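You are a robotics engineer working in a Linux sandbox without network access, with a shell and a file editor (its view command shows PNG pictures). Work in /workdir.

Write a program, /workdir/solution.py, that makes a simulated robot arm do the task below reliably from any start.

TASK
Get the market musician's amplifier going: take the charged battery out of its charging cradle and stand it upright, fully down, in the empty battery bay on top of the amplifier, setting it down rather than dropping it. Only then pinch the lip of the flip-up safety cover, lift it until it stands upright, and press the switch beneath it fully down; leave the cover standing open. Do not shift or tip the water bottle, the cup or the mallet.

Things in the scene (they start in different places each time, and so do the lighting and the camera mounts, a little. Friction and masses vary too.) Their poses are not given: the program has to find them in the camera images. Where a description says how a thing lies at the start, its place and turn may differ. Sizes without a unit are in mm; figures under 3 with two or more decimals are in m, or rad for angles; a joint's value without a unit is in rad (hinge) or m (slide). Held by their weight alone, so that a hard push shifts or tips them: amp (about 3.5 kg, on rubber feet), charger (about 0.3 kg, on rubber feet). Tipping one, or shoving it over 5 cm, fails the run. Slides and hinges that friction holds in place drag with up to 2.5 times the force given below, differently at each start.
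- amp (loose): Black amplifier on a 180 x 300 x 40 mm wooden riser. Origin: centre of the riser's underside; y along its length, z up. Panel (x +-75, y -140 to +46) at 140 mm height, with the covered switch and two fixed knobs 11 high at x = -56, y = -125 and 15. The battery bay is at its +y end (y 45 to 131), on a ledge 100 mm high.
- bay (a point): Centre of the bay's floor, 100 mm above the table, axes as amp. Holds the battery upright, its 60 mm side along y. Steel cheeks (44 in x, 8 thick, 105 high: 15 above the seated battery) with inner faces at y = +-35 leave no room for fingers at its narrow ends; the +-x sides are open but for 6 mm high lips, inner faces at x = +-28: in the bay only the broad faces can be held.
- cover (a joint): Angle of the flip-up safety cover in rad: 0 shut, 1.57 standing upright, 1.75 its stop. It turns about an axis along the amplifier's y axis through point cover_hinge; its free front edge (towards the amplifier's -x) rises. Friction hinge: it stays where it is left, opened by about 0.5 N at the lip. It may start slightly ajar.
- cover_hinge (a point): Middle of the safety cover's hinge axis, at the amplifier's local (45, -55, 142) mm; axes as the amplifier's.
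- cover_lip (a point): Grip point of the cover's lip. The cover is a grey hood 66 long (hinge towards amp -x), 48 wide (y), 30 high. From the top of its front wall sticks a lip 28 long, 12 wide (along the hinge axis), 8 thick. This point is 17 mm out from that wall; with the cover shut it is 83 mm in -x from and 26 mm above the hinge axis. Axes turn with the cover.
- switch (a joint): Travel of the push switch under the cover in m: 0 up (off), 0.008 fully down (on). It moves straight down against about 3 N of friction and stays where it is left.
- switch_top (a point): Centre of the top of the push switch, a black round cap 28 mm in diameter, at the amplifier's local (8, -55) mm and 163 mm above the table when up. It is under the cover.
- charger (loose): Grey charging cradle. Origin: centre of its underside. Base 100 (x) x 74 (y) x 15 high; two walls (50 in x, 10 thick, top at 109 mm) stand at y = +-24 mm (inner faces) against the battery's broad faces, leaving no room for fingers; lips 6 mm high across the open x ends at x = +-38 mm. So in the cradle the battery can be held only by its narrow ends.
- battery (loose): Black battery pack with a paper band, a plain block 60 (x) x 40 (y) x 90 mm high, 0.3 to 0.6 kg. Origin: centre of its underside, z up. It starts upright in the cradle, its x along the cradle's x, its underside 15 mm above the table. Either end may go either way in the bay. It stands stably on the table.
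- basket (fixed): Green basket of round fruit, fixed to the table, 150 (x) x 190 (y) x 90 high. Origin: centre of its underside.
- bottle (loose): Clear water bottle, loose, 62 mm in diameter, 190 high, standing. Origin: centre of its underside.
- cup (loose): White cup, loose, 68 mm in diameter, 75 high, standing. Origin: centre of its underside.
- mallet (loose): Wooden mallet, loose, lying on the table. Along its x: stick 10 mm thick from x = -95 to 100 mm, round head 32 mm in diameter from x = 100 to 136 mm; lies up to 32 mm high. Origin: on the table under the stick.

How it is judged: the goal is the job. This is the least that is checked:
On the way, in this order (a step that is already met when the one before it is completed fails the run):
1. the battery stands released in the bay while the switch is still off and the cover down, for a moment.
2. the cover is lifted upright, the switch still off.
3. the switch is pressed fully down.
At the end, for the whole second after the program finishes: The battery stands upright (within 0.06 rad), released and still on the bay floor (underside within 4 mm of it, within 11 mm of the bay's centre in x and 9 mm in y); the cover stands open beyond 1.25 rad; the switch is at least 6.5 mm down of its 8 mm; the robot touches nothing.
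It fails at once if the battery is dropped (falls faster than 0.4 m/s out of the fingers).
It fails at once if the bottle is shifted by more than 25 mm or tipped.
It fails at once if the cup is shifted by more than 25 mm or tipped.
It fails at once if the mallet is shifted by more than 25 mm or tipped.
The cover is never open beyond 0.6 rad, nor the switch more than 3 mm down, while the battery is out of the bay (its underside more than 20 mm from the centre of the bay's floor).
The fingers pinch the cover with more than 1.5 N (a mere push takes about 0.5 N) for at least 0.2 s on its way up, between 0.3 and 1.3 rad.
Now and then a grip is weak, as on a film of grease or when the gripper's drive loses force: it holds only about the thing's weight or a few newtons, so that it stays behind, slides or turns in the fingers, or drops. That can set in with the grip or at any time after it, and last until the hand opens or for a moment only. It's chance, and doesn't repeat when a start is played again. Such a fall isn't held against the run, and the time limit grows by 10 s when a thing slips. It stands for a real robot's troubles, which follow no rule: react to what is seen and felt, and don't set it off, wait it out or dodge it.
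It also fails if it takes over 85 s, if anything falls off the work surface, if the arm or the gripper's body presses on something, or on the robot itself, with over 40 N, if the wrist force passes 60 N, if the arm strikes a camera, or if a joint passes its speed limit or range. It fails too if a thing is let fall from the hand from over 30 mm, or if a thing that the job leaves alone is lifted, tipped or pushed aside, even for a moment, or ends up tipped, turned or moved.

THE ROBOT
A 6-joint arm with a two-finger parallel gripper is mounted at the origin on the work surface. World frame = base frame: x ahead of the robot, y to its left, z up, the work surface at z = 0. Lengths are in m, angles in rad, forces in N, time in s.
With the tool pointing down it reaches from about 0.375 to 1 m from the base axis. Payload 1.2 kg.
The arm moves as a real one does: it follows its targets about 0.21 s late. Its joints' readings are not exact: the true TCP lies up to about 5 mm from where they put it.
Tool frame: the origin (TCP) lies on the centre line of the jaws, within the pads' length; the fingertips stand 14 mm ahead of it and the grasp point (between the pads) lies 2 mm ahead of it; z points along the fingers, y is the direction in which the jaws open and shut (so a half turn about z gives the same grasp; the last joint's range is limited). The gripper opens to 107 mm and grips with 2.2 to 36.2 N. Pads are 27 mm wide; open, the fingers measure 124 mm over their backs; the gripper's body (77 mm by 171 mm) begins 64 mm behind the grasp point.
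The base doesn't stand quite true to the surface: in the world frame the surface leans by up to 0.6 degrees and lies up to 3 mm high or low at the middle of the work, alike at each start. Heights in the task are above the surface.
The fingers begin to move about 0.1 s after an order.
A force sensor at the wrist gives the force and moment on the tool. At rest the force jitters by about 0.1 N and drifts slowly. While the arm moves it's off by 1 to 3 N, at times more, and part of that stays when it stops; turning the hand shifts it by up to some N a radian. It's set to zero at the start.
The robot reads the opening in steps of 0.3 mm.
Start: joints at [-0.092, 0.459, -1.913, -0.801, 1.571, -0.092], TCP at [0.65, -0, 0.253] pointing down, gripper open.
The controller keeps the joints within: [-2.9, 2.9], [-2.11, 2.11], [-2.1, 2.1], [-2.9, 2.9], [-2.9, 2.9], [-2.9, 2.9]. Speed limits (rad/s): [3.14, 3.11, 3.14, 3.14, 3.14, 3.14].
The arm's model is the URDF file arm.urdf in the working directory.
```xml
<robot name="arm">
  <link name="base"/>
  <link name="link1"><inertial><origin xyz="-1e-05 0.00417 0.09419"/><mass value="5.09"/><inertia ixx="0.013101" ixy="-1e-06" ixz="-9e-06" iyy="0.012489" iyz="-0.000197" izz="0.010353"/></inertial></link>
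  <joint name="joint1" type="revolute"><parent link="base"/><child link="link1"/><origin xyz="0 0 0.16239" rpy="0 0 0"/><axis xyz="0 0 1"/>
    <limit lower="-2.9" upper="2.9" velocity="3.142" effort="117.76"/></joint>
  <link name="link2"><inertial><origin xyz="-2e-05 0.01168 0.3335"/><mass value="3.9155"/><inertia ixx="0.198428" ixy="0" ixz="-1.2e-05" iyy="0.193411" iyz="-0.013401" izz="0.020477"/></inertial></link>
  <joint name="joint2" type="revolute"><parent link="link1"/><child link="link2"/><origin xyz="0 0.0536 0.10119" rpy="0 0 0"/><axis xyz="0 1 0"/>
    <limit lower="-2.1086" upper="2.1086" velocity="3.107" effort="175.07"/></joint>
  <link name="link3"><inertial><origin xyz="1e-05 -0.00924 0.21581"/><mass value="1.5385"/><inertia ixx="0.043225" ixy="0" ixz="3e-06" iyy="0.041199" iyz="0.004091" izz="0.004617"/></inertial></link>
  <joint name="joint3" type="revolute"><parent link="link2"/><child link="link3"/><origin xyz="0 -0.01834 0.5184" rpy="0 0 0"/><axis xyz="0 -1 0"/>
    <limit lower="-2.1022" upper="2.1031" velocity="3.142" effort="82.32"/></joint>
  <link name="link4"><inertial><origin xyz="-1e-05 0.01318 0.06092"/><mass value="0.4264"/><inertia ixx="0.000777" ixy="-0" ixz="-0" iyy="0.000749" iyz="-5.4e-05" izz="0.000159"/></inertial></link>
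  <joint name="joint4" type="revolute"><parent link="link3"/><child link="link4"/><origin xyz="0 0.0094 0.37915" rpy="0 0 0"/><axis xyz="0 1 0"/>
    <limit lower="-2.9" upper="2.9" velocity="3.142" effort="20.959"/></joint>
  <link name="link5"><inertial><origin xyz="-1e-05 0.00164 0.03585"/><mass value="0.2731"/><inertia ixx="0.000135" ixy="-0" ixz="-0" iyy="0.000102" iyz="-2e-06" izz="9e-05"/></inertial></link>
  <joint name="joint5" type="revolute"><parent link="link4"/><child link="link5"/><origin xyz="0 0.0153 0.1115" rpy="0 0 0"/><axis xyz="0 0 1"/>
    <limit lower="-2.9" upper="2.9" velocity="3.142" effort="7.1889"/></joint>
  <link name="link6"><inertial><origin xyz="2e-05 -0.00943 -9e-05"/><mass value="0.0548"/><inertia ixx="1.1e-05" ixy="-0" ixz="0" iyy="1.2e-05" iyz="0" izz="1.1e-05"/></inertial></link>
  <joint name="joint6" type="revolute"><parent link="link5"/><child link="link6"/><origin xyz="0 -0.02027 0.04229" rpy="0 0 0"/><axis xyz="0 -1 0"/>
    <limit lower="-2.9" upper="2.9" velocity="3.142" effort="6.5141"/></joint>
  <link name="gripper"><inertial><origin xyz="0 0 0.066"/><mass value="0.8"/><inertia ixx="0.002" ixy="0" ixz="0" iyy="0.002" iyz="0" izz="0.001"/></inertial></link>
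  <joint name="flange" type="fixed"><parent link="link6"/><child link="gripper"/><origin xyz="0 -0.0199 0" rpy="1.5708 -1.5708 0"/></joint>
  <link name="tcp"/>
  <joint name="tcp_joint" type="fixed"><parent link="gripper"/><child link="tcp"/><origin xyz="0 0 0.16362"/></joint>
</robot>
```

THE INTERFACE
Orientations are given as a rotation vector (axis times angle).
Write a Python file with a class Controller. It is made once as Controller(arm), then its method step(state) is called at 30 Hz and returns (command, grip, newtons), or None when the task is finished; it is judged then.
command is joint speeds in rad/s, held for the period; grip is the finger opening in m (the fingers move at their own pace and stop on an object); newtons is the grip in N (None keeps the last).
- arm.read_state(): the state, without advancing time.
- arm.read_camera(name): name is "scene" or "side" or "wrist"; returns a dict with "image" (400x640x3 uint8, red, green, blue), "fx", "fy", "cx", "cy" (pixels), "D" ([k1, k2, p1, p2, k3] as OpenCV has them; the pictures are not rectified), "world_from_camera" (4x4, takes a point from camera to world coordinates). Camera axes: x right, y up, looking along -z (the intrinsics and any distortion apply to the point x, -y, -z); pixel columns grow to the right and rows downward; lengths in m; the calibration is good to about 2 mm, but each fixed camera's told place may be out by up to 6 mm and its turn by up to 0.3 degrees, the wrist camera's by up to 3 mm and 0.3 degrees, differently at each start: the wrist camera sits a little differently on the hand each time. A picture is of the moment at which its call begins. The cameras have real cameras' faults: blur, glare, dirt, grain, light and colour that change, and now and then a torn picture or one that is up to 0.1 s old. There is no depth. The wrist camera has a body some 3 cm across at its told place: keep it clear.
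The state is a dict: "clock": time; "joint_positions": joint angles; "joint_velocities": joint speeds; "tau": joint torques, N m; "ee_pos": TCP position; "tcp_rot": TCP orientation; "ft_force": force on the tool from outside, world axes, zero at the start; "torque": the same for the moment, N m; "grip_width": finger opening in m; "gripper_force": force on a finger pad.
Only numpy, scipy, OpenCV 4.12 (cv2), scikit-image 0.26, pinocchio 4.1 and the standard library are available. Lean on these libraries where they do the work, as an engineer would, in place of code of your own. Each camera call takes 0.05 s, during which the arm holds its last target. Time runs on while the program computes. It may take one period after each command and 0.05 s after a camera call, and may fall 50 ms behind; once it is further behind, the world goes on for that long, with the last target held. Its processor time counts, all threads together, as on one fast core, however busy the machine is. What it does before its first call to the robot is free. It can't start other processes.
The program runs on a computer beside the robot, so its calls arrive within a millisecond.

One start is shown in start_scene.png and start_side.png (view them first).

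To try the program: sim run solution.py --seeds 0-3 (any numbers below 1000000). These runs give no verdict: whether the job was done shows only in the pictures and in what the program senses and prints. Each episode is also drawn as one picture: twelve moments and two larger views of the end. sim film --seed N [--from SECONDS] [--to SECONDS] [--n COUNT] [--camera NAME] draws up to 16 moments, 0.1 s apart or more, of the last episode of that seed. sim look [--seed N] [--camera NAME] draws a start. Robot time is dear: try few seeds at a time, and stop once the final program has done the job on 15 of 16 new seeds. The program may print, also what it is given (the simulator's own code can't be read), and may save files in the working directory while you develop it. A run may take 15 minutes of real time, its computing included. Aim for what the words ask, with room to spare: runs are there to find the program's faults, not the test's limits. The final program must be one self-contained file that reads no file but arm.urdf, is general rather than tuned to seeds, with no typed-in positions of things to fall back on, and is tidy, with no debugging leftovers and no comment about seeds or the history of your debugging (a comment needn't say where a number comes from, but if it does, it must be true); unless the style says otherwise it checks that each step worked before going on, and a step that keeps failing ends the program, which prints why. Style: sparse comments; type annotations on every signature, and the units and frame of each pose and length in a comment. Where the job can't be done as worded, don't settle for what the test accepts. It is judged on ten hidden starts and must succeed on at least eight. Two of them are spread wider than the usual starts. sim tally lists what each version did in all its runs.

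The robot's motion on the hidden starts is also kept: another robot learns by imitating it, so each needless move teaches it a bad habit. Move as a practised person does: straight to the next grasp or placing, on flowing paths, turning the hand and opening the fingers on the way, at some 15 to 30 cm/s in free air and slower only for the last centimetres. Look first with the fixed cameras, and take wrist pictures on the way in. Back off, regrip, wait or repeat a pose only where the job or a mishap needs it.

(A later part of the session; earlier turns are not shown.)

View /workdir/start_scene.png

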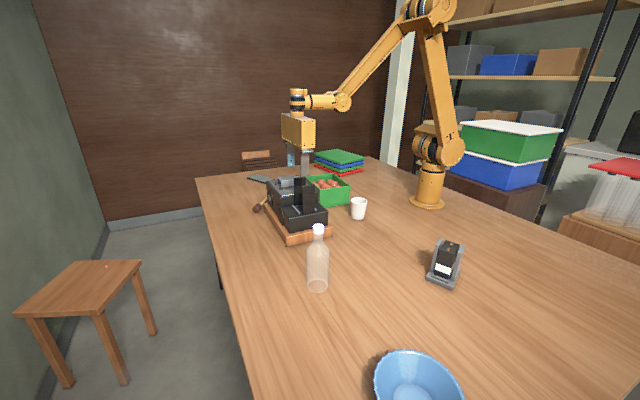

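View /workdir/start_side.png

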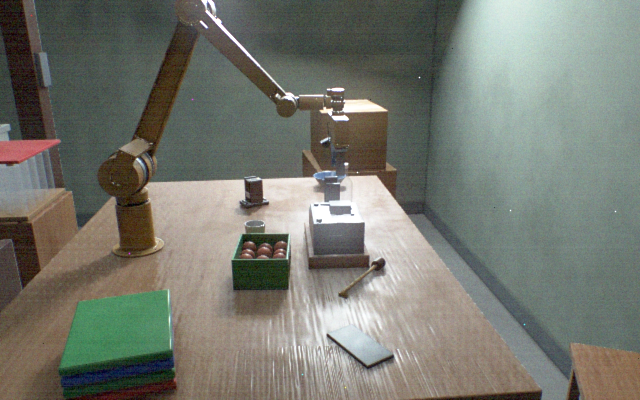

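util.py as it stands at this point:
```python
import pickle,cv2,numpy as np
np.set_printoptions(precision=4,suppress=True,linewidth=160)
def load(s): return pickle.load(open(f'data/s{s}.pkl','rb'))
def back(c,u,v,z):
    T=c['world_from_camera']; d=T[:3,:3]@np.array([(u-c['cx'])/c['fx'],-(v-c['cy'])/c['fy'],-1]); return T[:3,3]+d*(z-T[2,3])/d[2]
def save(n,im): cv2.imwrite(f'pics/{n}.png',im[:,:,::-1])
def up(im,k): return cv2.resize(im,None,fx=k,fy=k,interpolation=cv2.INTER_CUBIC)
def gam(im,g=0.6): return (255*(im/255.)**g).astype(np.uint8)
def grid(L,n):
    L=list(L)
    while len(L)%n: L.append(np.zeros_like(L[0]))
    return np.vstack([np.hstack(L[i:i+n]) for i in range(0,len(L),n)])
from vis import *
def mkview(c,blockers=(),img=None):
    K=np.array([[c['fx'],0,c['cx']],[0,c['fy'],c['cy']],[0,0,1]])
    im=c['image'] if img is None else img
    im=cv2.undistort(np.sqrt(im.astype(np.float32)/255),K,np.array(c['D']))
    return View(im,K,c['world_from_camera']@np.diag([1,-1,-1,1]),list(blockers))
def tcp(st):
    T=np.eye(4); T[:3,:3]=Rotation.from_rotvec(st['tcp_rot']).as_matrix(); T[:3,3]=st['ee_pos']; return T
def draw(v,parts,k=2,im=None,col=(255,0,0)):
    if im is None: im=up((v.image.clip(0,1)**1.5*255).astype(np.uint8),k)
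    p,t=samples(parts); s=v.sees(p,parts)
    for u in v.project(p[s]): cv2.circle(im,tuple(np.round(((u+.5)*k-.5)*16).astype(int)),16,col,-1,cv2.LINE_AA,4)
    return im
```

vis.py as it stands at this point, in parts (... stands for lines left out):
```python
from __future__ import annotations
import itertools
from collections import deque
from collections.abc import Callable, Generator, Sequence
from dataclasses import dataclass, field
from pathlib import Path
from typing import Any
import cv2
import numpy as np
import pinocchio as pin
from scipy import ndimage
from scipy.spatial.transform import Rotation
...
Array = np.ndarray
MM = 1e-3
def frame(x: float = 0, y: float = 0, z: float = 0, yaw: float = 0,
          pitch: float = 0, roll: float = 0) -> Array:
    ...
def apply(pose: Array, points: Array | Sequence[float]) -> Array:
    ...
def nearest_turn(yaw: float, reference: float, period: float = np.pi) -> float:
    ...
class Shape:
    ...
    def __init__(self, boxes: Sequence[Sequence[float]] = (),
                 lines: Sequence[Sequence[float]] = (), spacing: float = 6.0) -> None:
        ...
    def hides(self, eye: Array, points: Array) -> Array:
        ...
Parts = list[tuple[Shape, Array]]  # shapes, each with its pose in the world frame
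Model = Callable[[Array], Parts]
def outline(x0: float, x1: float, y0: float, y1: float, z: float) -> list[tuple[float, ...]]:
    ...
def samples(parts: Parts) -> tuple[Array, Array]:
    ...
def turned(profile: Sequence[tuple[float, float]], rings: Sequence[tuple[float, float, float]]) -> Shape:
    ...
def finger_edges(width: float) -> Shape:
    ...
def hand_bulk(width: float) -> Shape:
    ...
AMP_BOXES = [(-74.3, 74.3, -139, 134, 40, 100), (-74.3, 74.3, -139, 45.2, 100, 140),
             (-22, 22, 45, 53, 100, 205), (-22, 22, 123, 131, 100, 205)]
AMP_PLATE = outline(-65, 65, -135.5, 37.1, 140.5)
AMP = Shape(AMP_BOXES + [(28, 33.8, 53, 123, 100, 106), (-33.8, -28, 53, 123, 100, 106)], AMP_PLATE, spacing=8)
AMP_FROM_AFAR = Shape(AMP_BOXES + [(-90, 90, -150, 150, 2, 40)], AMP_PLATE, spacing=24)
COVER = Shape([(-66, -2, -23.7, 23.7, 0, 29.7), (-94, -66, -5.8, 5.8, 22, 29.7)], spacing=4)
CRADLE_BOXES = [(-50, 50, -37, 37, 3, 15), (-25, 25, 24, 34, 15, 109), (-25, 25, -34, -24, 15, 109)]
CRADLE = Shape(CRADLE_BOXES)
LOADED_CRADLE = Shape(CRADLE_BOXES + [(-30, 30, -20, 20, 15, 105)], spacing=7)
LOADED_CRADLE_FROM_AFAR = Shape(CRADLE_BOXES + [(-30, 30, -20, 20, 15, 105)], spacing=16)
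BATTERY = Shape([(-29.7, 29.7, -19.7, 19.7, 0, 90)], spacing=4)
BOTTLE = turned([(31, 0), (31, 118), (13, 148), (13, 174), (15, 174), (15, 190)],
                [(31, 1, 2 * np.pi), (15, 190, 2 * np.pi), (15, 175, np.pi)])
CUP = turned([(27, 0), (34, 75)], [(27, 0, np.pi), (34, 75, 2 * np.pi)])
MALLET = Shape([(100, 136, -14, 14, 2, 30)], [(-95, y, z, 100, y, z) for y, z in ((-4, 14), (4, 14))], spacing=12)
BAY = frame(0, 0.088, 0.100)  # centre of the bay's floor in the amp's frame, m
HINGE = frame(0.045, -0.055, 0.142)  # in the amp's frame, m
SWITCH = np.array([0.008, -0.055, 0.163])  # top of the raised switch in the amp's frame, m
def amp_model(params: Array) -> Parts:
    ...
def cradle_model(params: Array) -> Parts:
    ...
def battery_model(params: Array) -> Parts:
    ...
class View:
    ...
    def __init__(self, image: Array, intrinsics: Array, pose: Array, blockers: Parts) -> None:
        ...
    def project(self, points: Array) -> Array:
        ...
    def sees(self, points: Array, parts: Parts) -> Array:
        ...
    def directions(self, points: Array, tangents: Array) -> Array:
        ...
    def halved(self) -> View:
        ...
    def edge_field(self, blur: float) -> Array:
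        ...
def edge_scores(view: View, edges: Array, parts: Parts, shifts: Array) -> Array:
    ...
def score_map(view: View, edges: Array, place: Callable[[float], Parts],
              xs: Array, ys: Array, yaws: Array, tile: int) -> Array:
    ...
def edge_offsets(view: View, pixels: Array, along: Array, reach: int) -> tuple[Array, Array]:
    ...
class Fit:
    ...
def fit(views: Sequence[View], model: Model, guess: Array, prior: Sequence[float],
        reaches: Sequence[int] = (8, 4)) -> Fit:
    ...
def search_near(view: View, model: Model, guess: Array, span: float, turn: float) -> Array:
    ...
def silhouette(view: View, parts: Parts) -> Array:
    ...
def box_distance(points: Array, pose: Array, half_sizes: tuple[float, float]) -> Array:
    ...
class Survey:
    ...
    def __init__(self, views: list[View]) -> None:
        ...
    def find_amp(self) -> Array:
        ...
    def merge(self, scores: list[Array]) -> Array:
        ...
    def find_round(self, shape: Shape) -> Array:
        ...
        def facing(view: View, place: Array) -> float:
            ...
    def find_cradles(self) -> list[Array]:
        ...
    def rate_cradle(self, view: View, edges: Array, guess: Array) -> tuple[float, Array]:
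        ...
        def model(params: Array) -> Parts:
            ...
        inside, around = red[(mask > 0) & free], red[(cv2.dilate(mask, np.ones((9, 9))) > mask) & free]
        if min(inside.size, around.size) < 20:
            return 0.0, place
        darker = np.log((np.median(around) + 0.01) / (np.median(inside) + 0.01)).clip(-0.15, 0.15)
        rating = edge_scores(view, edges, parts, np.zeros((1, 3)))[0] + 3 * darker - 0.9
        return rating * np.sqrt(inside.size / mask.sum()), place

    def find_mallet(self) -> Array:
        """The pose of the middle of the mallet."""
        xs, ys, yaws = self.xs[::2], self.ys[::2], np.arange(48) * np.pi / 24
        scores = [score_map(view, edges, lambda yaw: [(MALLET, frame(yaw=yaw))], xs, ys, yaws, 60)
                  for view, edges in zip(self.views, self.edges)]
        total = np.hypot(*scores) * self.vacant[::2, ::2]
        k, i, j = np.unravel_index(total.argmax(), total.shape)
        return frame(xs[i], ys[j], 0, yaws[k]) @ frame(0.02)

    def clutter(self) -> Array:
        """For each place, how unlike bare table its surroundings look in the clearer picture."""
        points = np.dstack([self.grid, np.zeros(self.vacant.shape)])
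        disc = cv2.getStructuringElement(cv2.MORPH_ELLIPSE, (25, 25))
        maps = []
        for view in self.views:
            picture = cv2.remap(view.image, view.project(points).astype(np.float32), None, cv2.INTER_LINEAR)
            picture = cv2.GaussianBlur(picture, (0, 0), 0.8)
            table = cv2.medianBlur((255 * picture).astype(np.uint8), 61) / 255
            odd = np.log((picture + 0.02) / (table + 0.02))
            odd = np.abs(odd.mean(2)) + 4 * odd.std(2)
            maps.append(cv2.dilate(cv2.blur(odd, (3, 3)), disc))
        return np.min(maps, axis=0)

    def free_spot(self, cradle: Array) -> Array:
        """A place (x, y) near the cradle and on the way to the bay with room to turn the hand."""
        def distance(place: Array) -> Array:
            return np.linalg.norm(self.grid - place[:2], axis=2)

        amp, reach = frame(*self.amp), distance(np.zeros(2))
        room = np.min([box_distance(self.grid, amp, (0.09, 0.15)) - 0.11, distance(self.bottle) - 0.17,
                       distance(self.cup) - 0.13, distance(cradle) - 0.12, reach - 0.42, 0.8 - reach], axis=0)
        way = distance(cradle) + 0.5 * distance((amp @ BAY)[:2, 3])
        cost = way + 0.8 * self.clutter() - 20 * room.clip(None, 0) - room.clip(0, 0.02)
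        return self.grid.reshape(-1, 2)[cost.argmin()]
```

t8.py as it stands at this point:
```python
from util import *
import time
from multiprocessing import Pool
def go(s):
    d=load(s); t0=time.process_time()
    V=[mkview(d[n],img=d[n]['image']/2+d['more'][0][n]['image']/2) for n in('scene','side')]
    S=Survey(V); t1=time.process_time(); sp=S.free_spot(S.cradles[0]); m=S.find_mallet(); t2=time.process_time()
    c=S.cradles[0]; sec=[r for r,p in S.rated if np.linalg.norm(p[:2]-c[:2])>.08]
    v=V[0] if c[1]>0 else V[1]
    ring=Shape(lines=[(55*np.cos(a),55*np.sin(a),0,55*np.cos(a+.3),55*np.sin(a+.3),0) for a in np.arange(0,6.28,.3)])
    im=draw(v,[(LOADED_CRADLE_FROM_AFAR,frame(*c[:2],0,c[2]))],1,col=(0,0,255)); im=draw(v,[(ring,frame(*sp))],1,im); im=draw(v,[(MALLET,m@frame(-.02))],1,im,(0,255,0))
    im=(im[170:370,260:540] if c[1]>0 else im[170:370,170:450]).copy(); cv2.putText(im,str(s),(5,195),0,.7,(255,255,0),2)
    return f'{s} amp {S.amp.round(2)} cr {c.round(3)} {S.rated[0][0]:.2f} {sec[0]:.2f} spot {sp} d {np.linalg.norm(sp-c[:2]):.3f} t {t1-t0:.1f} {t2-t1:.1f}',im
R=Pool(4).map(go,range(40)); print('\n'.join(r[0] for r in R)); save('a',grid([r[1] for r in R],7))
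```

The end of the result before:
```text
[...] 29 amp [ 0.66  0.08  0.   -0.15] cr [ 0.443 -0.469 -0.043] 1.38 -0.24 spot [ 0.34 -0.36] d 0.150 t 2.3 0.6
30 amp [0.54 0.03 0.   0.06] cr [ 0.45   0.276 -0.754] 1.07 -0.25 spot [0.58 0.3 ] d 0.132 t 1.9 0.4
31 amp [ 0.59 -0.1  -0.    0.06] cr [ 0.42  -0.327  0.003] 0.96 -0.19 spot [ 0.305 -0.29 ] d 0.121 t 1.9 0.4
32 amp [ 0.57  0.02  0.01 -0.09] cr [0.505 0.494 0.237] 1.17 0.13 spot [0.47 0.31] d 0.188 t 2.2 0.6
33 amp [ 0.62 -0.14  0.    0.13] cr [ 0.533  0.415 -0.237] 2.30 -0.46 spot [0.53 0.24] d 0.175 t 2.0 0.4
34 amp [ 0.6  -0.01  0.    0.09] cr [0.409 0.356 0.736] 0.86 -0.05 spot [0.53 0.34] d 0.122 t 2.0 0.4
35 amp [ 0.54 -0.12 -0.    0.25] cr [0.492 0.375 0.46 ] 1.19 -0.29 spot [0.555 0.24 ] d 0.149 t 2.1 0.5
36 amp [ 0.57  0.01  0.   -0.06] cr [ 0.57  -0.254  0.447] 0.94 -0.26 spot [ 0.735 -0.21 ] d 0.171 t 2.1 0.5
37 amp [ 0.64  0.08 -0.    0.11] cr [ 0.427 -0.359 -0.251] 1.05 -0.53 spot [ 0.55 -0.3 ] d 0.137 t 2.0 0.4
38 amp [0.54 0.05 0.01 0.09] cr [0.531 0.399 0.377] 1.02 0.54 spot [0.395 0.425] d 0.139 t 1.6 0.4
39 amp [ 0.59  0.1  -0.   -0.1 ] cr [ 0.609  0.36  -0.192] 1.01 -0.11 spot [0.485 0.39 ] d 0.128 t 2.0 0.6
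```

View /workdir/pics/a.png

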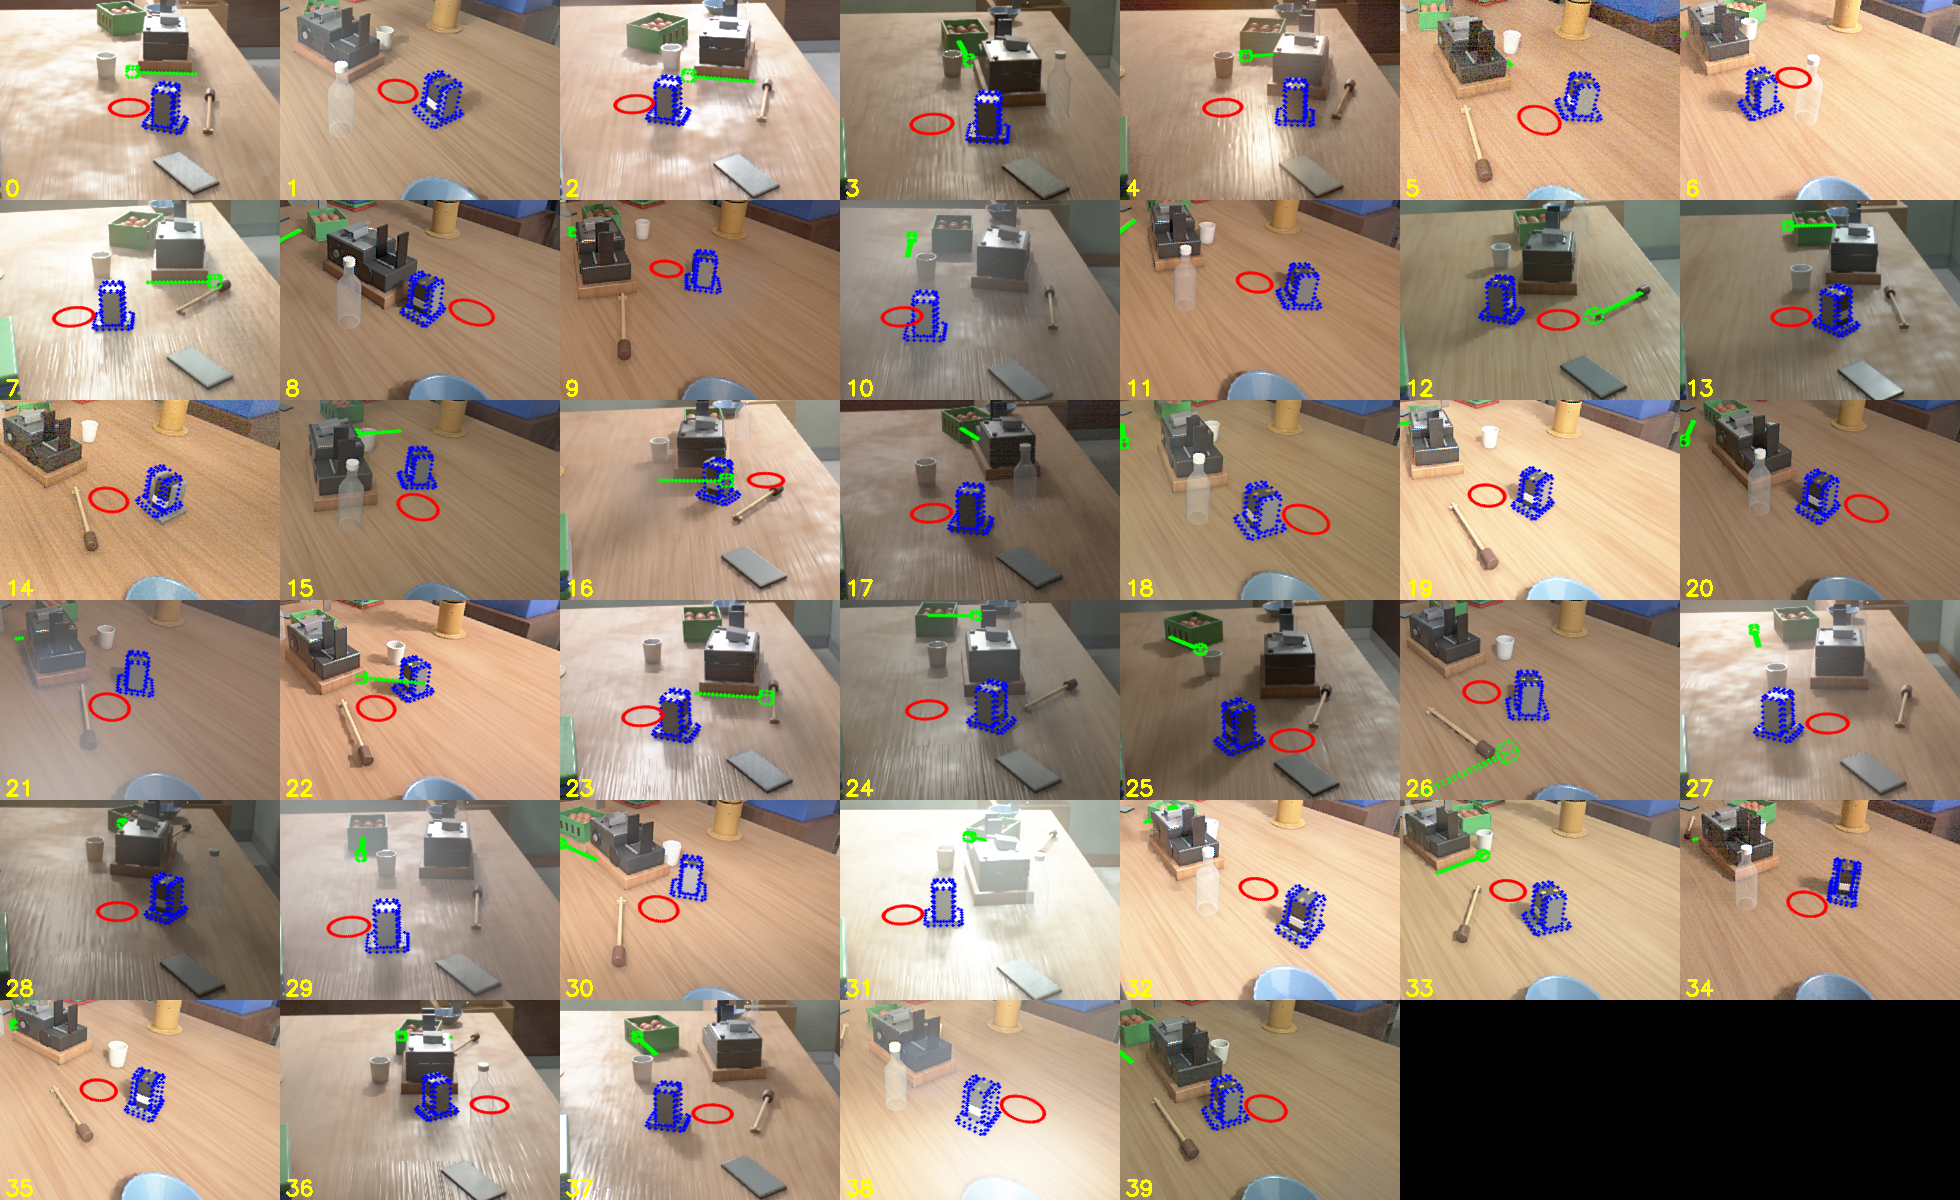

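```bash
cd /workdir; python - <<'E'
s=open('vis.py').read()
a=s.index('    def find_mallet'); b=s.index('    def clutter')
s=s[:a]+s[b:]
a=s.index('MALLET ='); b=s.index('\n',a)+1
s=s[:a]+s[b:]
s=s.replace('''in the clearer picture."""''','''to the cameras."""''')
s=s.replace('''        disc = cv2.getStructuringElement(cv2.MORPH_ELLIPSE, (25, 25))
''','''        discs = [cv2.getStructuringElement(cv2.MORPH_ELLIPSE, (size, size)) for size in (23, 29, 37)]
''')
s=s.replace('''            maps.append(cv2.dilate(cv2.blur(odd, (3, 3)), disc))
        return np.min(maps, axis=0)
''','''            maps.append(np.mean([cv2.dilate(cv2.blur(odd, (2, 2)), disc) for disc in discs], axis=0))
        scales = [view.intrinsics[0, 0] / np.linalg.norm(points - view.eye, axis=2) for view in self.views]
        nearer = np.argmin([np.linalg.norm(points - view.eye, axis=2) for view in self.views], axis=0)
        return 0.5 * np.choose(nearer, maps) + 0.5 * np.min(maps, axis=0)
''')
s=s.replace('''        scales = [view.intrinsics[0, 0] / np.linalg.norm(points - view.eye, axis=2) for view in self.views]
''','')
s=s.replace("np.argmin([np.linalg.norm(points - view.eye, axis=2) for view in self.views], axis=0)","(self.grid[..., 1] * self.views[0].eye[1] < 0).astype(int)")
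s=s.replace('0.8 * self.clutter()','1.0 * self.clutter()')
open('vis.py','w').write(s)
t=open('t8.py').read().replace(" m=S.find_mallet();","").replace("; im=draw(v,[(MALLET,m@frame(-.02))],1,im,(0,255,0))","").replace("print('\\n'.join(r[0] for r in R));","")
open('t8.py','w').write(t)
E
OMP_NUM_THREADS=1 python t8.py
cat > ctl.txt <<'E'


class Cameras:
    """Rectified pictures, with the wrist camera's place corrected from where it sees the fingers."""

    def __init__(self, arm: Any) -> None:
        self.arm = arm
        self.maps: dict[str, tuple[Array, Array]] = {}
        self.mount = np.eye(4)  # the wrist camera's told pose in the tool frame, m
        self.mount_error = np.zeros(3)  # tool frame, m

    def read(self, name: str, count: int = 1) -> View:
        shots = [self.arm.read_camera(name) for _ in range(count)]
        shot = shots[0]
        intrinsics = np.array([[shot["fx"], 0, shot["cx"]], [0, shot["fy"], shot["cy"]], [0, 0, 1]])
        if name not in self.maps:
            self.maps[name] = cv2.initUndistortRectifyMap(intrinsics, np.array(shot["D"]), None, intrinsics,
                                                          shot["image"].shape[1::-1], cv2.CV_32FC1)
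        image = np.median([s["image"] for s in shots], axis=0) if count > 1 else shot["image"]
        image = cv2.remap(cv2.sqrt(image.astype(np.float32) / 255), *self.maps[name], cv2.INTER_LINEAR,
                          borderMode=cv2.BORDER_REPLICATE)
        return View(image, intrinsics, shot["world_from_camera"] @ np.diag([1, -1, -1, 1]), [])

    def calibrate(self, tool: Array, width: float) -> None:
        """tool: the resting hand's pose in the world frame; width: its opening; m."""
        view, fingers = self.read("wrist", 3), finger_edges(width)
        self.mount = np.linalg.inv(tool) @ view.pose
        shifts = np.array(list(itertools.product(np.arange(-5, 5.1, 0.7) * MM, repeat=3)))
        scores = edge_scores(view, view.edge_field(1.0), [(fingers, tool)], shifts @ tool[:3, :3].T)
        found = fit([view], lambda p: [(fingers, tool @ frame(*p))], shifts[scores.argmax()], (0.003,) * 3, (4, 2))
        if found.support > 0.12:
            self.mount_error = found.params

    def wrist(self, width: float) -> tuple[View, Array]:
        """A wrist picture and the tool's pose (world frame, m) when it was taken."""
        told = self.read("wrist")
        tool = told.pose @ np.linalg.inv(self.mount)
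        pose = tool @ frame(*-self.mount_error) @ self.mount
        return View(told.image, told.intrinsics, pose, [(hand_bulk(width), tool)]), tool


# ---------------------------------------------------------------- motion

# A hand pose is (x, y, z, yaw, pitch): the TCP in the world frame (m) and the turn of the tool from
# pointing down with its x along the world's x (rad). A leg is a hand pose and a speed in m/s.
Leg = tuple[Array, float]
Steps = Generator[None, None, Any]
PERIOD = 1 / 30
TURN_RATE = 1.5  # rad/s
FAST, NEAR, TOUCH = 0.27, 0.10, 0.022  # m/s


def hand_pose(point: Sequence[float], yaw: float, pitch: float = 0.0) -> Array:
    return np.array([*point, yaw, pitch])


def at_height(pose: Array, z: float) -> Array:
    return np.r_[pose[:2], z, pose[3:]]


def hop(start: Array, end: Array, height: float, rise: float, fall: float, speed: float = FAST) -> list[Leg]:
    """Up to a height, across and down to the end; rise and fall (m) round off the two corners."""
    across = at_height(end, height) - at_height(start, height)
    length = max(np.linalg.norm(across[:2]), 1e-6)
    legs = []
    for pose, radius, sign in ((start, rise, 1), (end, fall, -1)):
        drop = min(radius, height - pose[2])
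        share = min(radius / length, 0.5) if drop > 0.002 else 0.0
        angles = np.linspace(0, np.pi / 2, 5)[::sign]
        legs += [(at_height(pose, height - drop * (1 - np.sin(a))) + sign * share * (1 - np.cos(a)) * across, speed)
                 for a in angles]
    return legs + [(end, speed)]


class Motion:
    """A lead pose that runs along the path; the joints track its moving average."""

    def __init__(self, state: dict[str, Any]) -> None:
        urdf = Path(__file__).with_name("arm.urdf")
        self.model = pin.buildModelFromUrdf(str(urdf) if urdf.exists() else "arm.urdf")
        self.data, self.tcp = self.model.createData(), self.model.getFrameId("tcp")
        self.joints = np.array(state["joint_positions"])
        self.lead = np.zeros(5)
        self.sense(state)
        self.trail = deque(maxlen=8)
        self.hold(self.pose)

    def sense(self, state: dict[str, Any]) -> None:
        self.tool = frame(*state["ee_pos"])
        self.tool[:3, :3] = turn = Rotation.from_rotvec(state["tcp_rot"]).as_matrix()
        yaw = nearest_turn(np.arctan2(turn[0, 1], -turn[1, 1]), self.lead[3], 2 * np.pi)
        self.pose = hand_pose(state["ee_pos"], yaw, np.arctan2(-turn[2, 0], -turn[2, 2]))

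    def hold(self, pose: Array) -> None:
        self.lead = pose.copy()
        self.trail.extend([pose.copy()] * self.trail.maxlen)

    def advance(self, legs: list[Leg], index: int) -> int:
        """Move the lead for one period and return the index of the leg it's on."""
        time = PERIOD
        while index < len(legs):
            goal, speed = legs[index]
            gap = goal - self.lead
            needed = max(np.linalg.norm(gap[:3]) / speed, np.abs(gap[3:]).max() / TURN_RATE)
            if needed > time:
                self.lead = self.lead + gap * time / needed
                break
            self.lead, time, index = goal.copy(), time - needed, index + 1
        return index

    def command(self) -> Array:
        self.trail.append(self.lead)
        goal, joints = pin.SE3(frame(*np.mean(self.trail, axis=0), np.pi)), self.joints.copy()
        for _ in range(3):
            jacobian = pin.computeFrameJacobian(self.model, self.data, joints, self.tcp)
            pin.framesForwardKinematics(self.model, self.data, joints)
            error = pin.log6(self.data.oMf[self.tcp].actInv(goal)).vector
            joints += jacobian.T @ np.linalg.solve(jacobian @ jacobian.T + 1e-5 * np.eye(6), error)
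        limit = self.model.upperPositionLimit - 0.03
        speeds = (joints.clip(-limit, limit) - self.joints) / PERIOD
        speeds /= max(1.0, np.abs(speeds).max() / 2.4)
        self.joints += speeds * PERIOD
        return speeds


# ---------------------------------------------------------------- task

class GiveUp(Exception):
    """A step can't be done."""


class Controller:
    HOLD = 0.068  # m, the TCP's height above the underside of the gripped battery

    def __init__(self, arm: Any) -> None:
        self.cameras = Cameras(arm)
        self.motion: Motion | None = None
        self.script = self.run()
        self.opening, self.squeeze = 0.107, 36.0  # m, N
        self.last_picture = -1.0

    def step(self, state: dict[str, Any]) -> tuple[Array, float, float] | None:
        self.motion = self.motion or Motion(state)
        self.motion.sense(state)
        self.clock, self.width, self.force = state["clock"], state["grip_width"], np.array(state["ft_force"])
        self.pad_force = state["gripper_force"]
        try:
            next(self.script)
        except StopIteration:
            return None
        except GiveUp as reason:
            print(f"Stopped: {reason}")
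            return None
        return self.motion.command(), self.opening, self.squeeze

    def note(self, *a): pass

    def run(self) -> Steps:
        self.look_around()
        yield from self.take_from_cradle()
        yield from self.stand_on_table()
        yield from self.take_from_table()
        yield from self.seat_in_bay()
        yield from self.lift_cover()
        yield from self.press_switch()

    # ---- moves

    def move(self, path: Callable[[], list[Leg]], watch: Callable[[], Any] = lambda: False) -> Steps:
        """Run along a path that may change on the way. Returns whether the watch cut it short."""
        index = 0
        while index < len(legs := path()):
            index = self.motion.advance(legs, index)
            yield
            if watch():
                return True
        return False

    def wait(self, done: Callable[[], Any], limit: float) -> Steps:
        end = self.clock + limit
        while not done():
            if self.clock >= end:
                return False
            yield
        return True

    def arrived(self, within: float = 0.002) -> bool:
        gap = self.motion.lead - self.motion.pose
        return np.linalg.norm(gap[:3]) < within and np.abs(gap[3:]).max() < 10 * within

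    def pinch(self, newtons: float) -> Steps:
        self.opening, self.squeeze = 0.0, newtons
        widths = deque(maxlen=3)

        def closed() -> bool:
            widths.append(self.width)
            return len(widths) == 3 and np.ptp(widths) < 0.0005 and self.pad_force > 0.5 * newtons

        yield from self.wait(closed, 1.5)

    def release(self, opening: float) -> Steps:
        self.opening, start = opening, self.width
        yield from self.wait(lambda: self.width > min(start + 0.008, opening - 0.002), 1.0)

    def lower(self, goal: Callable[[], Array], newtons: float, margin: float = 0.006) -> Steps:
        """Come down towards a hand pose and on past it until something pushes back."""
        history = deque(maxlen=30)

        def pushed() -> bool:
            history.append(self.force[2])
            return self.force[2] - np.median(history) > newtons

        def path() -> list[Leg]:
            pose = goal()
            return [(at_height(pose, pose[2] + margin), NEAR), (at_height(pose, pose[2] - 0.012), TOUCH)]

        touched = (yield from self.move(path, pushed)) or (yield from self.wait(pushed, 0.5))
        self.motion.hold(at_height(self.motion.lead, self.motion.pose[2]))
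        self.note('lower', touched, self.motion.pose[2] - goal()[2])
        return touched

    # ---- looking

    def due(self, interval: float = 0.3) -> bool:
        return self.clock - self.last_picture >= interval

    def picture(self) -> tuple[View, Array]:
        self.last_picture = self.clock
        return self.cameras.wrist(self.width)

    def look_around(self) -> None:
        self.cameras.calibrate(self.motion.tool, self.width)
        self.survey = Survey([self.cameras.read(name, 3) for name in ("scene", "side")])
        self.amp = np.r_[self.survey.amp, 0, 0, 0.1]
        view, _ = self.picture()
        self.amp = search_near(view, amp_model, self.amp, 0.021, 0.06)
        self.refine_amp(view, [])
        x, y, yaw = self.survey.cradles[0]
        self.cradle = np.array([x, y, self.amp[2], yaw, 0, 0, 0])
        self.spot = self.survey.free_spot(self.cradle)
        self.note('survey', self.cameras.mount_error, self.amp, self.cradle, self.spot)

    def refine_amp(self, view: View, blockers: Parts) -> Fit:
        view.blockers += blockers
        found = fit([view], amp_model, self.amp, (0.005, 0.005, 0.004, 0.03, 0.004, 0.004, 0.1), (12, 6, 3))
        self.note('amp', found, view, amp_model)
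        if found.support > 0.2:
            self.amp = found.params
        return found

    # ---- the job

    def take_from_cradle(self) -> Steps:
        start, sightings = self.motion.lead, []

        def grasp() -> Array:
            battery = cradle_model(self.cradle)[1][1]
            yaw = nearest_turn(self.cradle[3] + self.cradle[6] + np.pi / 2, 0.5 * np.arctan2(*self.cradle[1::-1]))
            return hand_pose(apply(battery, (0, 0, self.HOLD)), yaw)

        def watch() -> None:
            gap = self.motion.pose - grasp()
            if self.due() and np.linalg.norm(gap[:2]) < 0.07 and gap[2] > 0.04:
                view, _ = self.picture()
                guess = self.cradle if sightings else search_near(view, cradle_model, self.cradle, 0.03, 0.24)
                found = fit([view], cradle_model, guess, (0.01, 0.01, 0.004, 0.1, 0.003, 0.0015, 0.03), (10, 5, 3))
                self.note('cradle', found, view, cradle_model)
                if found.support > 0.2:
                    self.cradle = found.params
                    sightings.append(found)

        yield from self.move(lambda: hop(start, at_height(grasp(), 0.19), start[2], 0, 0.05)
                             + [(at_height(grasp(), 0.145), NEAR)], watch)
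        yield from self.wait(lambda: watch() or len(sightings) > 0, 2.0)
        if not sightings:
            raise GiveUp("no cradle")
        yield from self.move(lambda: [(at_height(grasp(), 0.13), NEAR), (grasp(), NEAR)], watch)
        yield from self.wait(lambda: self.arrived(0.005), 1.0)
        yield from self.pinch(36)
        self.note('pinched', self.width, self.pad_force)

    def look_at_held(self, turn: float) -> tuple[View, Parts]:
        view, tool = self.picture()

        def model(p: Array) -> Parts:
            return [(BATTERY, tool @ frame(p[0], p[1], p[2], 0, p[3]) @ frame(0, 0, self.HOLD, turn, 0, np.pi))]

        found = fit([view], model, np.zeros(4), (0.004, 0.001, 0.004, 0.03), (12, 6, 3))
        self.note('held', found, view, model)
        self.held = found.params
        return view, model(found.params)

    def stand_on_table(self) -> Steps:
        start = self.motion.lead
        goal = hand_pose([*self.spot, self.cradle[2] + self.HOLD], start[3])

        def watch() -> None:
            if self.due(0.8):
                self.look_at_held(np.pi / 2)

        yield from self.move(lambda: hop(start, at_height(goal, goal[2] + 0.03), goal[2] + 0.145, 0.03, 0.05, 0.22), watch)
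        yield from self.lower(lambda: goal, 5.0)
        self.battery = np.r_[self.motion.pose[:2], self.motion.pose[2] - self.HOLD, start[3] + np.pi / 2]
        yield from self.release(0.09)

    def take_from_table(self) -> Steps:
        start = self.motion.lead
        yaw = nearest_turn(self.battery[3], self.amp[3] - 0.3)

        def grasp() -> Array:
            return hand_pose(self.battery[:3] + (0, 0, self.HOLD), nearest_turn(self.battery[3], yaw))

        def watch() -> None:
            if self.due() and abs(self.motion.pose[3] - yaw) < 0.25 and self.motion.pose[2] > grasp()[2] + 0.02:
                view, _ = self.picture()
                found = fit([view], battery_model, self.battery, (0.004, 0.004, 0.002, 0.05), (12, 6, 3))
                self.note('battery', found, view, battery_model)
                if found.support > 0.2:
                    self.battery = found.params

        top = self.battery[2] + 0.118
        yield from self.move(lambda: [(at_height(start, top - 0.008), 0.15),
                                      (at_height(0.5 * (start + grasp()), top + 0.004), NEAR),
                                      (at_height(grasp(), top - 0.008), NEAR), (grasp(), NEAR)], watch)
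        self.opening = 0.07
        yield from self.wait(lambda: watch() or self.arrived(0.005), 1.0)
        yield from self.pinch(36)
        self.note('pinched', self.width, self.pad_force)

    def seat_in_bay(self) -> Steps:
        start = self.motion.lead
        self.held = np.zeros(4)

        def seat() -> Array:
            return hand_pose(apply(frame(*self.amp[:6]) @ BAY, (0, self.held[0], self.HOLD + self.held[2])), self.amp[3] - np.pi / 2)

        def watch() -> None:
            gap = self.motion.pose - seat()
            near = np.linalg.norm(gap[:2]) < 0.04
            if self.due(0.3 if near else 0.8):
                view, battery = self.look_at_held(0)
                if near:
                    self.refine_amp(view, battery)

        yield from self.move(lambda: hop(start, at_height(seat(), seat()[2] + 0.118), seat()[2] + 0.14, 0.09, 0.04), watch)
        yield from self.wait(lambda: watch() or self.arrived(0.012), 1.0)
        watch()
        yield from self.move(lambda: [(at_height(seat(), seat()[2] + 0.11), 0.03), (at_height(seat(), seat()[2] + 0.095), 0.05)], watch)
        yield from self.lower(seat, 6.0)
        yield from self.release(0.065)

    def lip_grasp(self, angle: float) -> Array:
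        lip = apply(frame(*self.amp[:6]) @ HINGE @ frame(pitch=angle), (-0.087, 0, 0.026))
        return hand_pose(lip + (0, 0, 0.005), self.amp[3])

    def lift_cover(self) -> Steps:
        start = self.motion.lead

        def grasp() -> Array:
            return self.lip_grasp(self.amp[6])

        def watch() -> None:
            gap = self.motion.pose - grasp()
            if self.motion.pose[2] > self.amp[2] + 0.22:
                self.opening = 0.04
            if self.due() and np.linalg.norm(gap[:2]) < 0.05 and gap[2] > 0.015:
                self.refine_amp(self.picture()[0], [(BATTERY, frame(*self.amp[:6]) @ BAY)])

        yield from self.move(lambda: hop(start, at_height(grasp(), grasp()[2] + 0.035), self.amp[2] + 0.255, 0.025, 0.03, 0.2)
                             + [(grasp(), 0.05)], watch)
        yield from self.wait(lambda: watch() or self.arrived(0.003), 1.0)
        yield from self.pinch(5)
        self.note('pinched', self.width, self.pad_force)
        arc = [(self.lip_grasp(a), 0.09) for a in np.linspace(self.amp[6], 1.6, 20)]
        yield from self.move(lambda: arc)
        yield from self.wait(self.arrived, 1.0)
        yield from self.release(0.03)
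        self.amp[6] = 1.6

    def press_switch(self) -> Steps:
        start = self.motion.lead

        def top() -> Array:
            return hand_pose(apply(frame(*self.amp[:6]), SWITCH + (-0.002, 0, 0.014)), self.amp[3])

        def watch() -> None:
            if np.linalg.norm(self.motion.pose[:2] - top()[:2]) < 0.03:
                self.opening = 0.0
                if self.due():
                    self.refine_amp(self.picture()[0], [(BATTERY, frame(*self.amp[:6]) @ BAY)])

        yield from self.move(lambda: hop(start, at_height(top(), top()[2] + 0.025), start[2] + 0.003, 0, 0.025, 0.12), watch)
        yield from self.wait(lambda: watch() or self.width < 0.015, 1.0)
        yield from self.lower(lambda: top() - (0, 0, 0.008, 0, 0), 14.0, 0.012)
        yield from self.move(lambda: [(at_height(top(), top()[2] + 0.06), 0.15)])
        yield from self.wait(lambda: self.arrived(0.005), 1.0)
        self.refine_amp(self.picture()[0], [(BATTERY, frame(*self.amp[:6]) @ BAY)])
E
cat > devtail.txt <<'E'

import pickle as _pk, time as _tm, os as _os
np.set_printoptions(precision=4,suppress=True,linewidth=200)
_Base=Controller
class Controller(_Base):
    def __init__(s,arm):
        super().__init__(arm); s.log=[]; s.pics=[]; s.key=None; s.txt=[]
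    def note(s,tag,*a):
        if a and isinstance(a[0],Fit):
            f,v,m=a[:3]
            t=f'{s.clock:.2f} {tag} {f.params} sup {f.support:.2f} n {f.count} @ {s.motion.pose[:4]}'
            s.pics.append((s.clock,tag,cv2.convertScaleAbs(v.image,alpha=255),v.intrinsics,v.pose,[(h.low,h.high,T) for h,T in v.blockers],f.params,[(h.points,h.tangents,h.low,h.high,T) for h,T in m(f.params)]))
            s.txt.append(t)
        else:
            t=f'{s.clock:.2f} {tag} '+' '.join(str(np.round(x,4)) if isinstance(x,float) else str(x) for x in a); s.txt.append(t); print(t)
    def step(s,st):
        try: r=super().step(st)
        except Exception:
            import traceback; print(traceback.format_exc()); r=None
        m=s.motion
        s.log.append(np.r_[st['clock'],m.pose,np.mean(m.trail,0),st['ft_force'],st['torque'],st['grip_width'],st['gripper_force'],s.opening,st['joint_positions'],m.joints])
        if r is None or st['clock']>84:
            k=_tm.time_ns()%10**9; print('KEY',k,'end',round(st['clock'],2))
            _pk.dump((np.array(s.log),s.pics,s.txt),open(f'/workdir/runs/k{k}.pkl','wb')); return None
        return r
E
mkdir -p runs; cat > go.sh <<'E'
#!/bin/bash
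cd /workdir; cat vis.py ctl.txt devtail.txt > dev.py
sim run dev.py --seeds $1 > out.txt; cat out.txt
python - <<'P'
import re,os
for blk in re.split(r'(?m)^(?=seed \d+:)',open('out.txt').read()):
    m=re.search(r'seed (\d+):.*?KEY (\d+)',blk,re.S)
    if m: os.rename(f'runs/k{m[2]}.pkl',f'runs/r{m[1]}.pkl')
P
E
chmod +x go.sh
cat > show.py <<'E'
from util import *
import sys
def shape(lo,hi,p=None,t=None):
    s=Shape(); s.low,s.high=lo,hi
    if p is not None: s.points,s.tangents=p,t
    return s
def unpack(x):
    t,tag,im,K,P,bl,par,parts=x
    return View(im.astype('f4')/255,K,P,[(shape(l,h),T) for l,h,T in bl]),[(shape(l,h,p,tt),T) for p,tt,l,h,T in parts]
def run(s): return pickle.load(open(f'runs/r{s}.pkl','rb'))
if __name__=='__main__':
    log,pics,txt=run(sys.argv[1]); a,b=(float(x) for x in sys.argv[2:4]) if len(sys.argv)>3 else (0,99)
    print('\n'.join(t for t in txt if a<=float(t.split()[0])<=b)); L={}
    for x in pics:
        if a<=x[0]<=b:
            v,parts=unpack(x); im=draw(v,parts,1,L.get(x[0]),(255,0,0) if x[0] not in L else (0,255,0)); cv2.putText(im,f'{x[0]:.2f}',(5,25),0,.8,(255,255,0),2); L[x[0]]=im
    im=grid(L.values(),4 if len(L)>6 else 3); save('a',cv2.resize(im,None,fx=min(1,2000/im.shape[1]),fy=min(1,2000/im.shape[1]),interpolation=cv2.INTER_AREA))
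E
time ./go.sh 1; python show.py 1
```

```text
seed 1: ran (28.56 s, 0.72 s of it while the program computed)
  peaks (forces smoothed over 0.04 s; joint_speed as a share of its limit): {'wrist_N': 17.06, 'joint_speed': 0.56}
  printed:
    0.00 survey [-0.0008 -0.0022 -0.    ] [ 0.5691  0.0237 -0.0013  0.2442  0.0035  0.0003  0.0831] [ 0.4837  0.4202 -0.0013 -0.0107  0.      0.      0.    ] [0.53 0.28]
    5.21 pinched 0.0598 35.9406
    8.56 lower False 0.009
    11.29 pinched 0.0402 35.5718
    16.66 lower True 0.0467
    21.32 pinched 0.0003 0.0
    25.88 lower True 0.0182
    KEY 747190139 end 27.21
seed 1 drawn, picture: /workdir/pics/film_43_1.png
1 run
0.00 amp [ 0.5691  0.0237 -0.0013  0.2442  0.0035  0.0003  0.0831] sup 0.34 n 294 @ [ 0.6497  0.      0.2522 -0.    ]
0.00 survey [-0.0008 -0.0022 -0.    ] [ 0.5691  0.0237 -0.0013  0.2442  0.0035  0.0003  0.0831] [ 0.4837  0.4202 -0.0013 -0.0107  0.      0.      0.    ] [0.53 0.28]
2.99 cradle [ 0.4738  0.4128 -0.0038 -0.0039  0.0009 -0.0005 -0.0209] sup 0.22 n 303 @ [0.5069 0.3632 0.2509 1.3471]
3.31 cradle [ 0.4741  0.4117 -0.0037 -0.0096  0.0001 -0.0003  0.0007] sup 0.33 n 230 @ [0.4853 0.4087 0.2175 1.5185]
3.62 cradle [ 0.4744  0.411  -0.0085 -0.0172  0.0001 -0.      0.0038] sup 0.37 n 237 @ [0.4761 0.4125 0.1788 1.5466]
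3.94 cradle [ 0.4745  0.4115 -0.0034 -0.012   0.0003 -0.0003  0.0038] sup 0.36 n 231 @ [0.475  0.4119 0.1514 1.556 ]
4.26 cradle [ 0.4747  0.4118 -0.0024 -0.0122  0.0002 -0.0003  0.0052] sup 0.34 n 224 @ [0.4748 0.4117 0.1262 1.5584]
5.21 pinched 0.0598 35.9406
5.24 held [ 0.0024 -0.0001  0.0015 -0.0056] sup 0.31 n 78 @ [0.4757 0.4121 0.0818 1.5638]
6.06 held [-0.0007 -0.0004  0.0034 -0.0143] sup 0.45 n 76 @ [0.4778 0.4046 0.1831 1.5657]
6.88 held [-0.0008 -0.0004  0.0029 -0.0107] sup 0.43 n 77 @ [0.5484 0.2963 0.1848 1.5611]
8.56 lower False 0.009
10.26 battery [0.5752 0.3    0.0064 3.0972] sup 0.24 n 141 @ [0.5671 0.2951 0.122  0.2257]
10.57 battery [ 0.5771  0.3004 -0.      3.0849] sup 0.31 n 141 @ [0.573  0.2977 0.1053 0.0132]
11.29 pinched 0.0402 35.5718
11.39 held [-0.0004  0.0002  0.0072 -0.0425] sup 0.36 n 81 @ [ 0.5756  0.3001  0.0755 -0.0442]
12.21 held [-0.0003  0.0001  0.0069 -0.0422] sup 0.37 n 81 @ [ 0.5751  0.2975  0.2217 -0.0694]
13.03 held [ 0.0001  0.0002  0.0012 -0.0275] sup 0.39 n 81 @ [ 0.5564  0.1626  0.3125 -0.9677]
13.34 held [-0.0001  0.0001  0.0031 -0.0334] sup 0.36 n 81 @ [ 0.5554  0.1182  0.3045 -1.2666]
13.34 amp [ 0.5692  0.0226 -0.0014  0.2417  0.0031  0.0015  0.0831] sup 0.44 n 192 @ [ 0.5554  0.1182  0.3045 -1.2666]
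13.66 held [-0.0001 -0.0001  0.003  -0.0343] sup 0.38 n 81 @ [ 0.5588  0.1109  0.302  -1.3214]
13.66 amp [ 0.5694  0.023  -0.0015  0.2435  0.0044  0.0016  0.0831] sup 0.45 n 174 @ [ 0.5588  0.1109  0.302  -1.3214]
13.97 held [-0.0001 -0.0001  0.0031 -0.0337] sup 0.37 n 81 @ [ 0.5593  0.1101  0.3016 -1.326 ]
13.97 amp [ 0.5693  0.023  -0.0015  0.2434  0.0054  0.0019  0.0831] sup 0.45 n 171 @ [ 0.5593  0.1101  0.3016 -1.326 ]
14.29 held [-0.0001 -0.0001  0.0034 -0.0349] sup 0.37 n 81 @ [ 0.5597  0.1099  0.3014 -1.3266]
14.29 amp [ 0.5692  0.0231 -0.0015  0.2433  0.0061  0.0023  0.0831] sup 0.44 n 171 @ [ 0.5597  0.1099  0.3014 -1.3266]
14.61 held [-0.0001 -0.0001  0.0033 -0.0353] sup 0.36 n 81 @ [ 0.5633  0.1098  0.2987 -1.3272]
14.61 amp [ 0.5692  0.0231 -0.0016  0.2433  0.0065  0.0024  0.0831] sup 0.43 n 170 @ [ 0.5633  0.1098  0.2987 -1.3272]
16.66 lower True 0.0467
21.32 pinched 0.0003 0.0
24.16 amp [ 0.5686  0.0236 -0.0009  0.2433  0.0103  0.0035  1.6073] sup 0.30 n 416 @ [ 0.6179 -0.0222  0.2332  0.2432]
25.88 lower True 0.0182
27.21 amp [ 0.5681  0.0236 -0.0009  0.242   0.0128  0.0048  1.6187] sup 0.28 n 398 @ [ 0.5962 -0.0296  0.2408  0.2432]

real	1m2.973s
user	0m0.081s
sys	0m0.052s
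```

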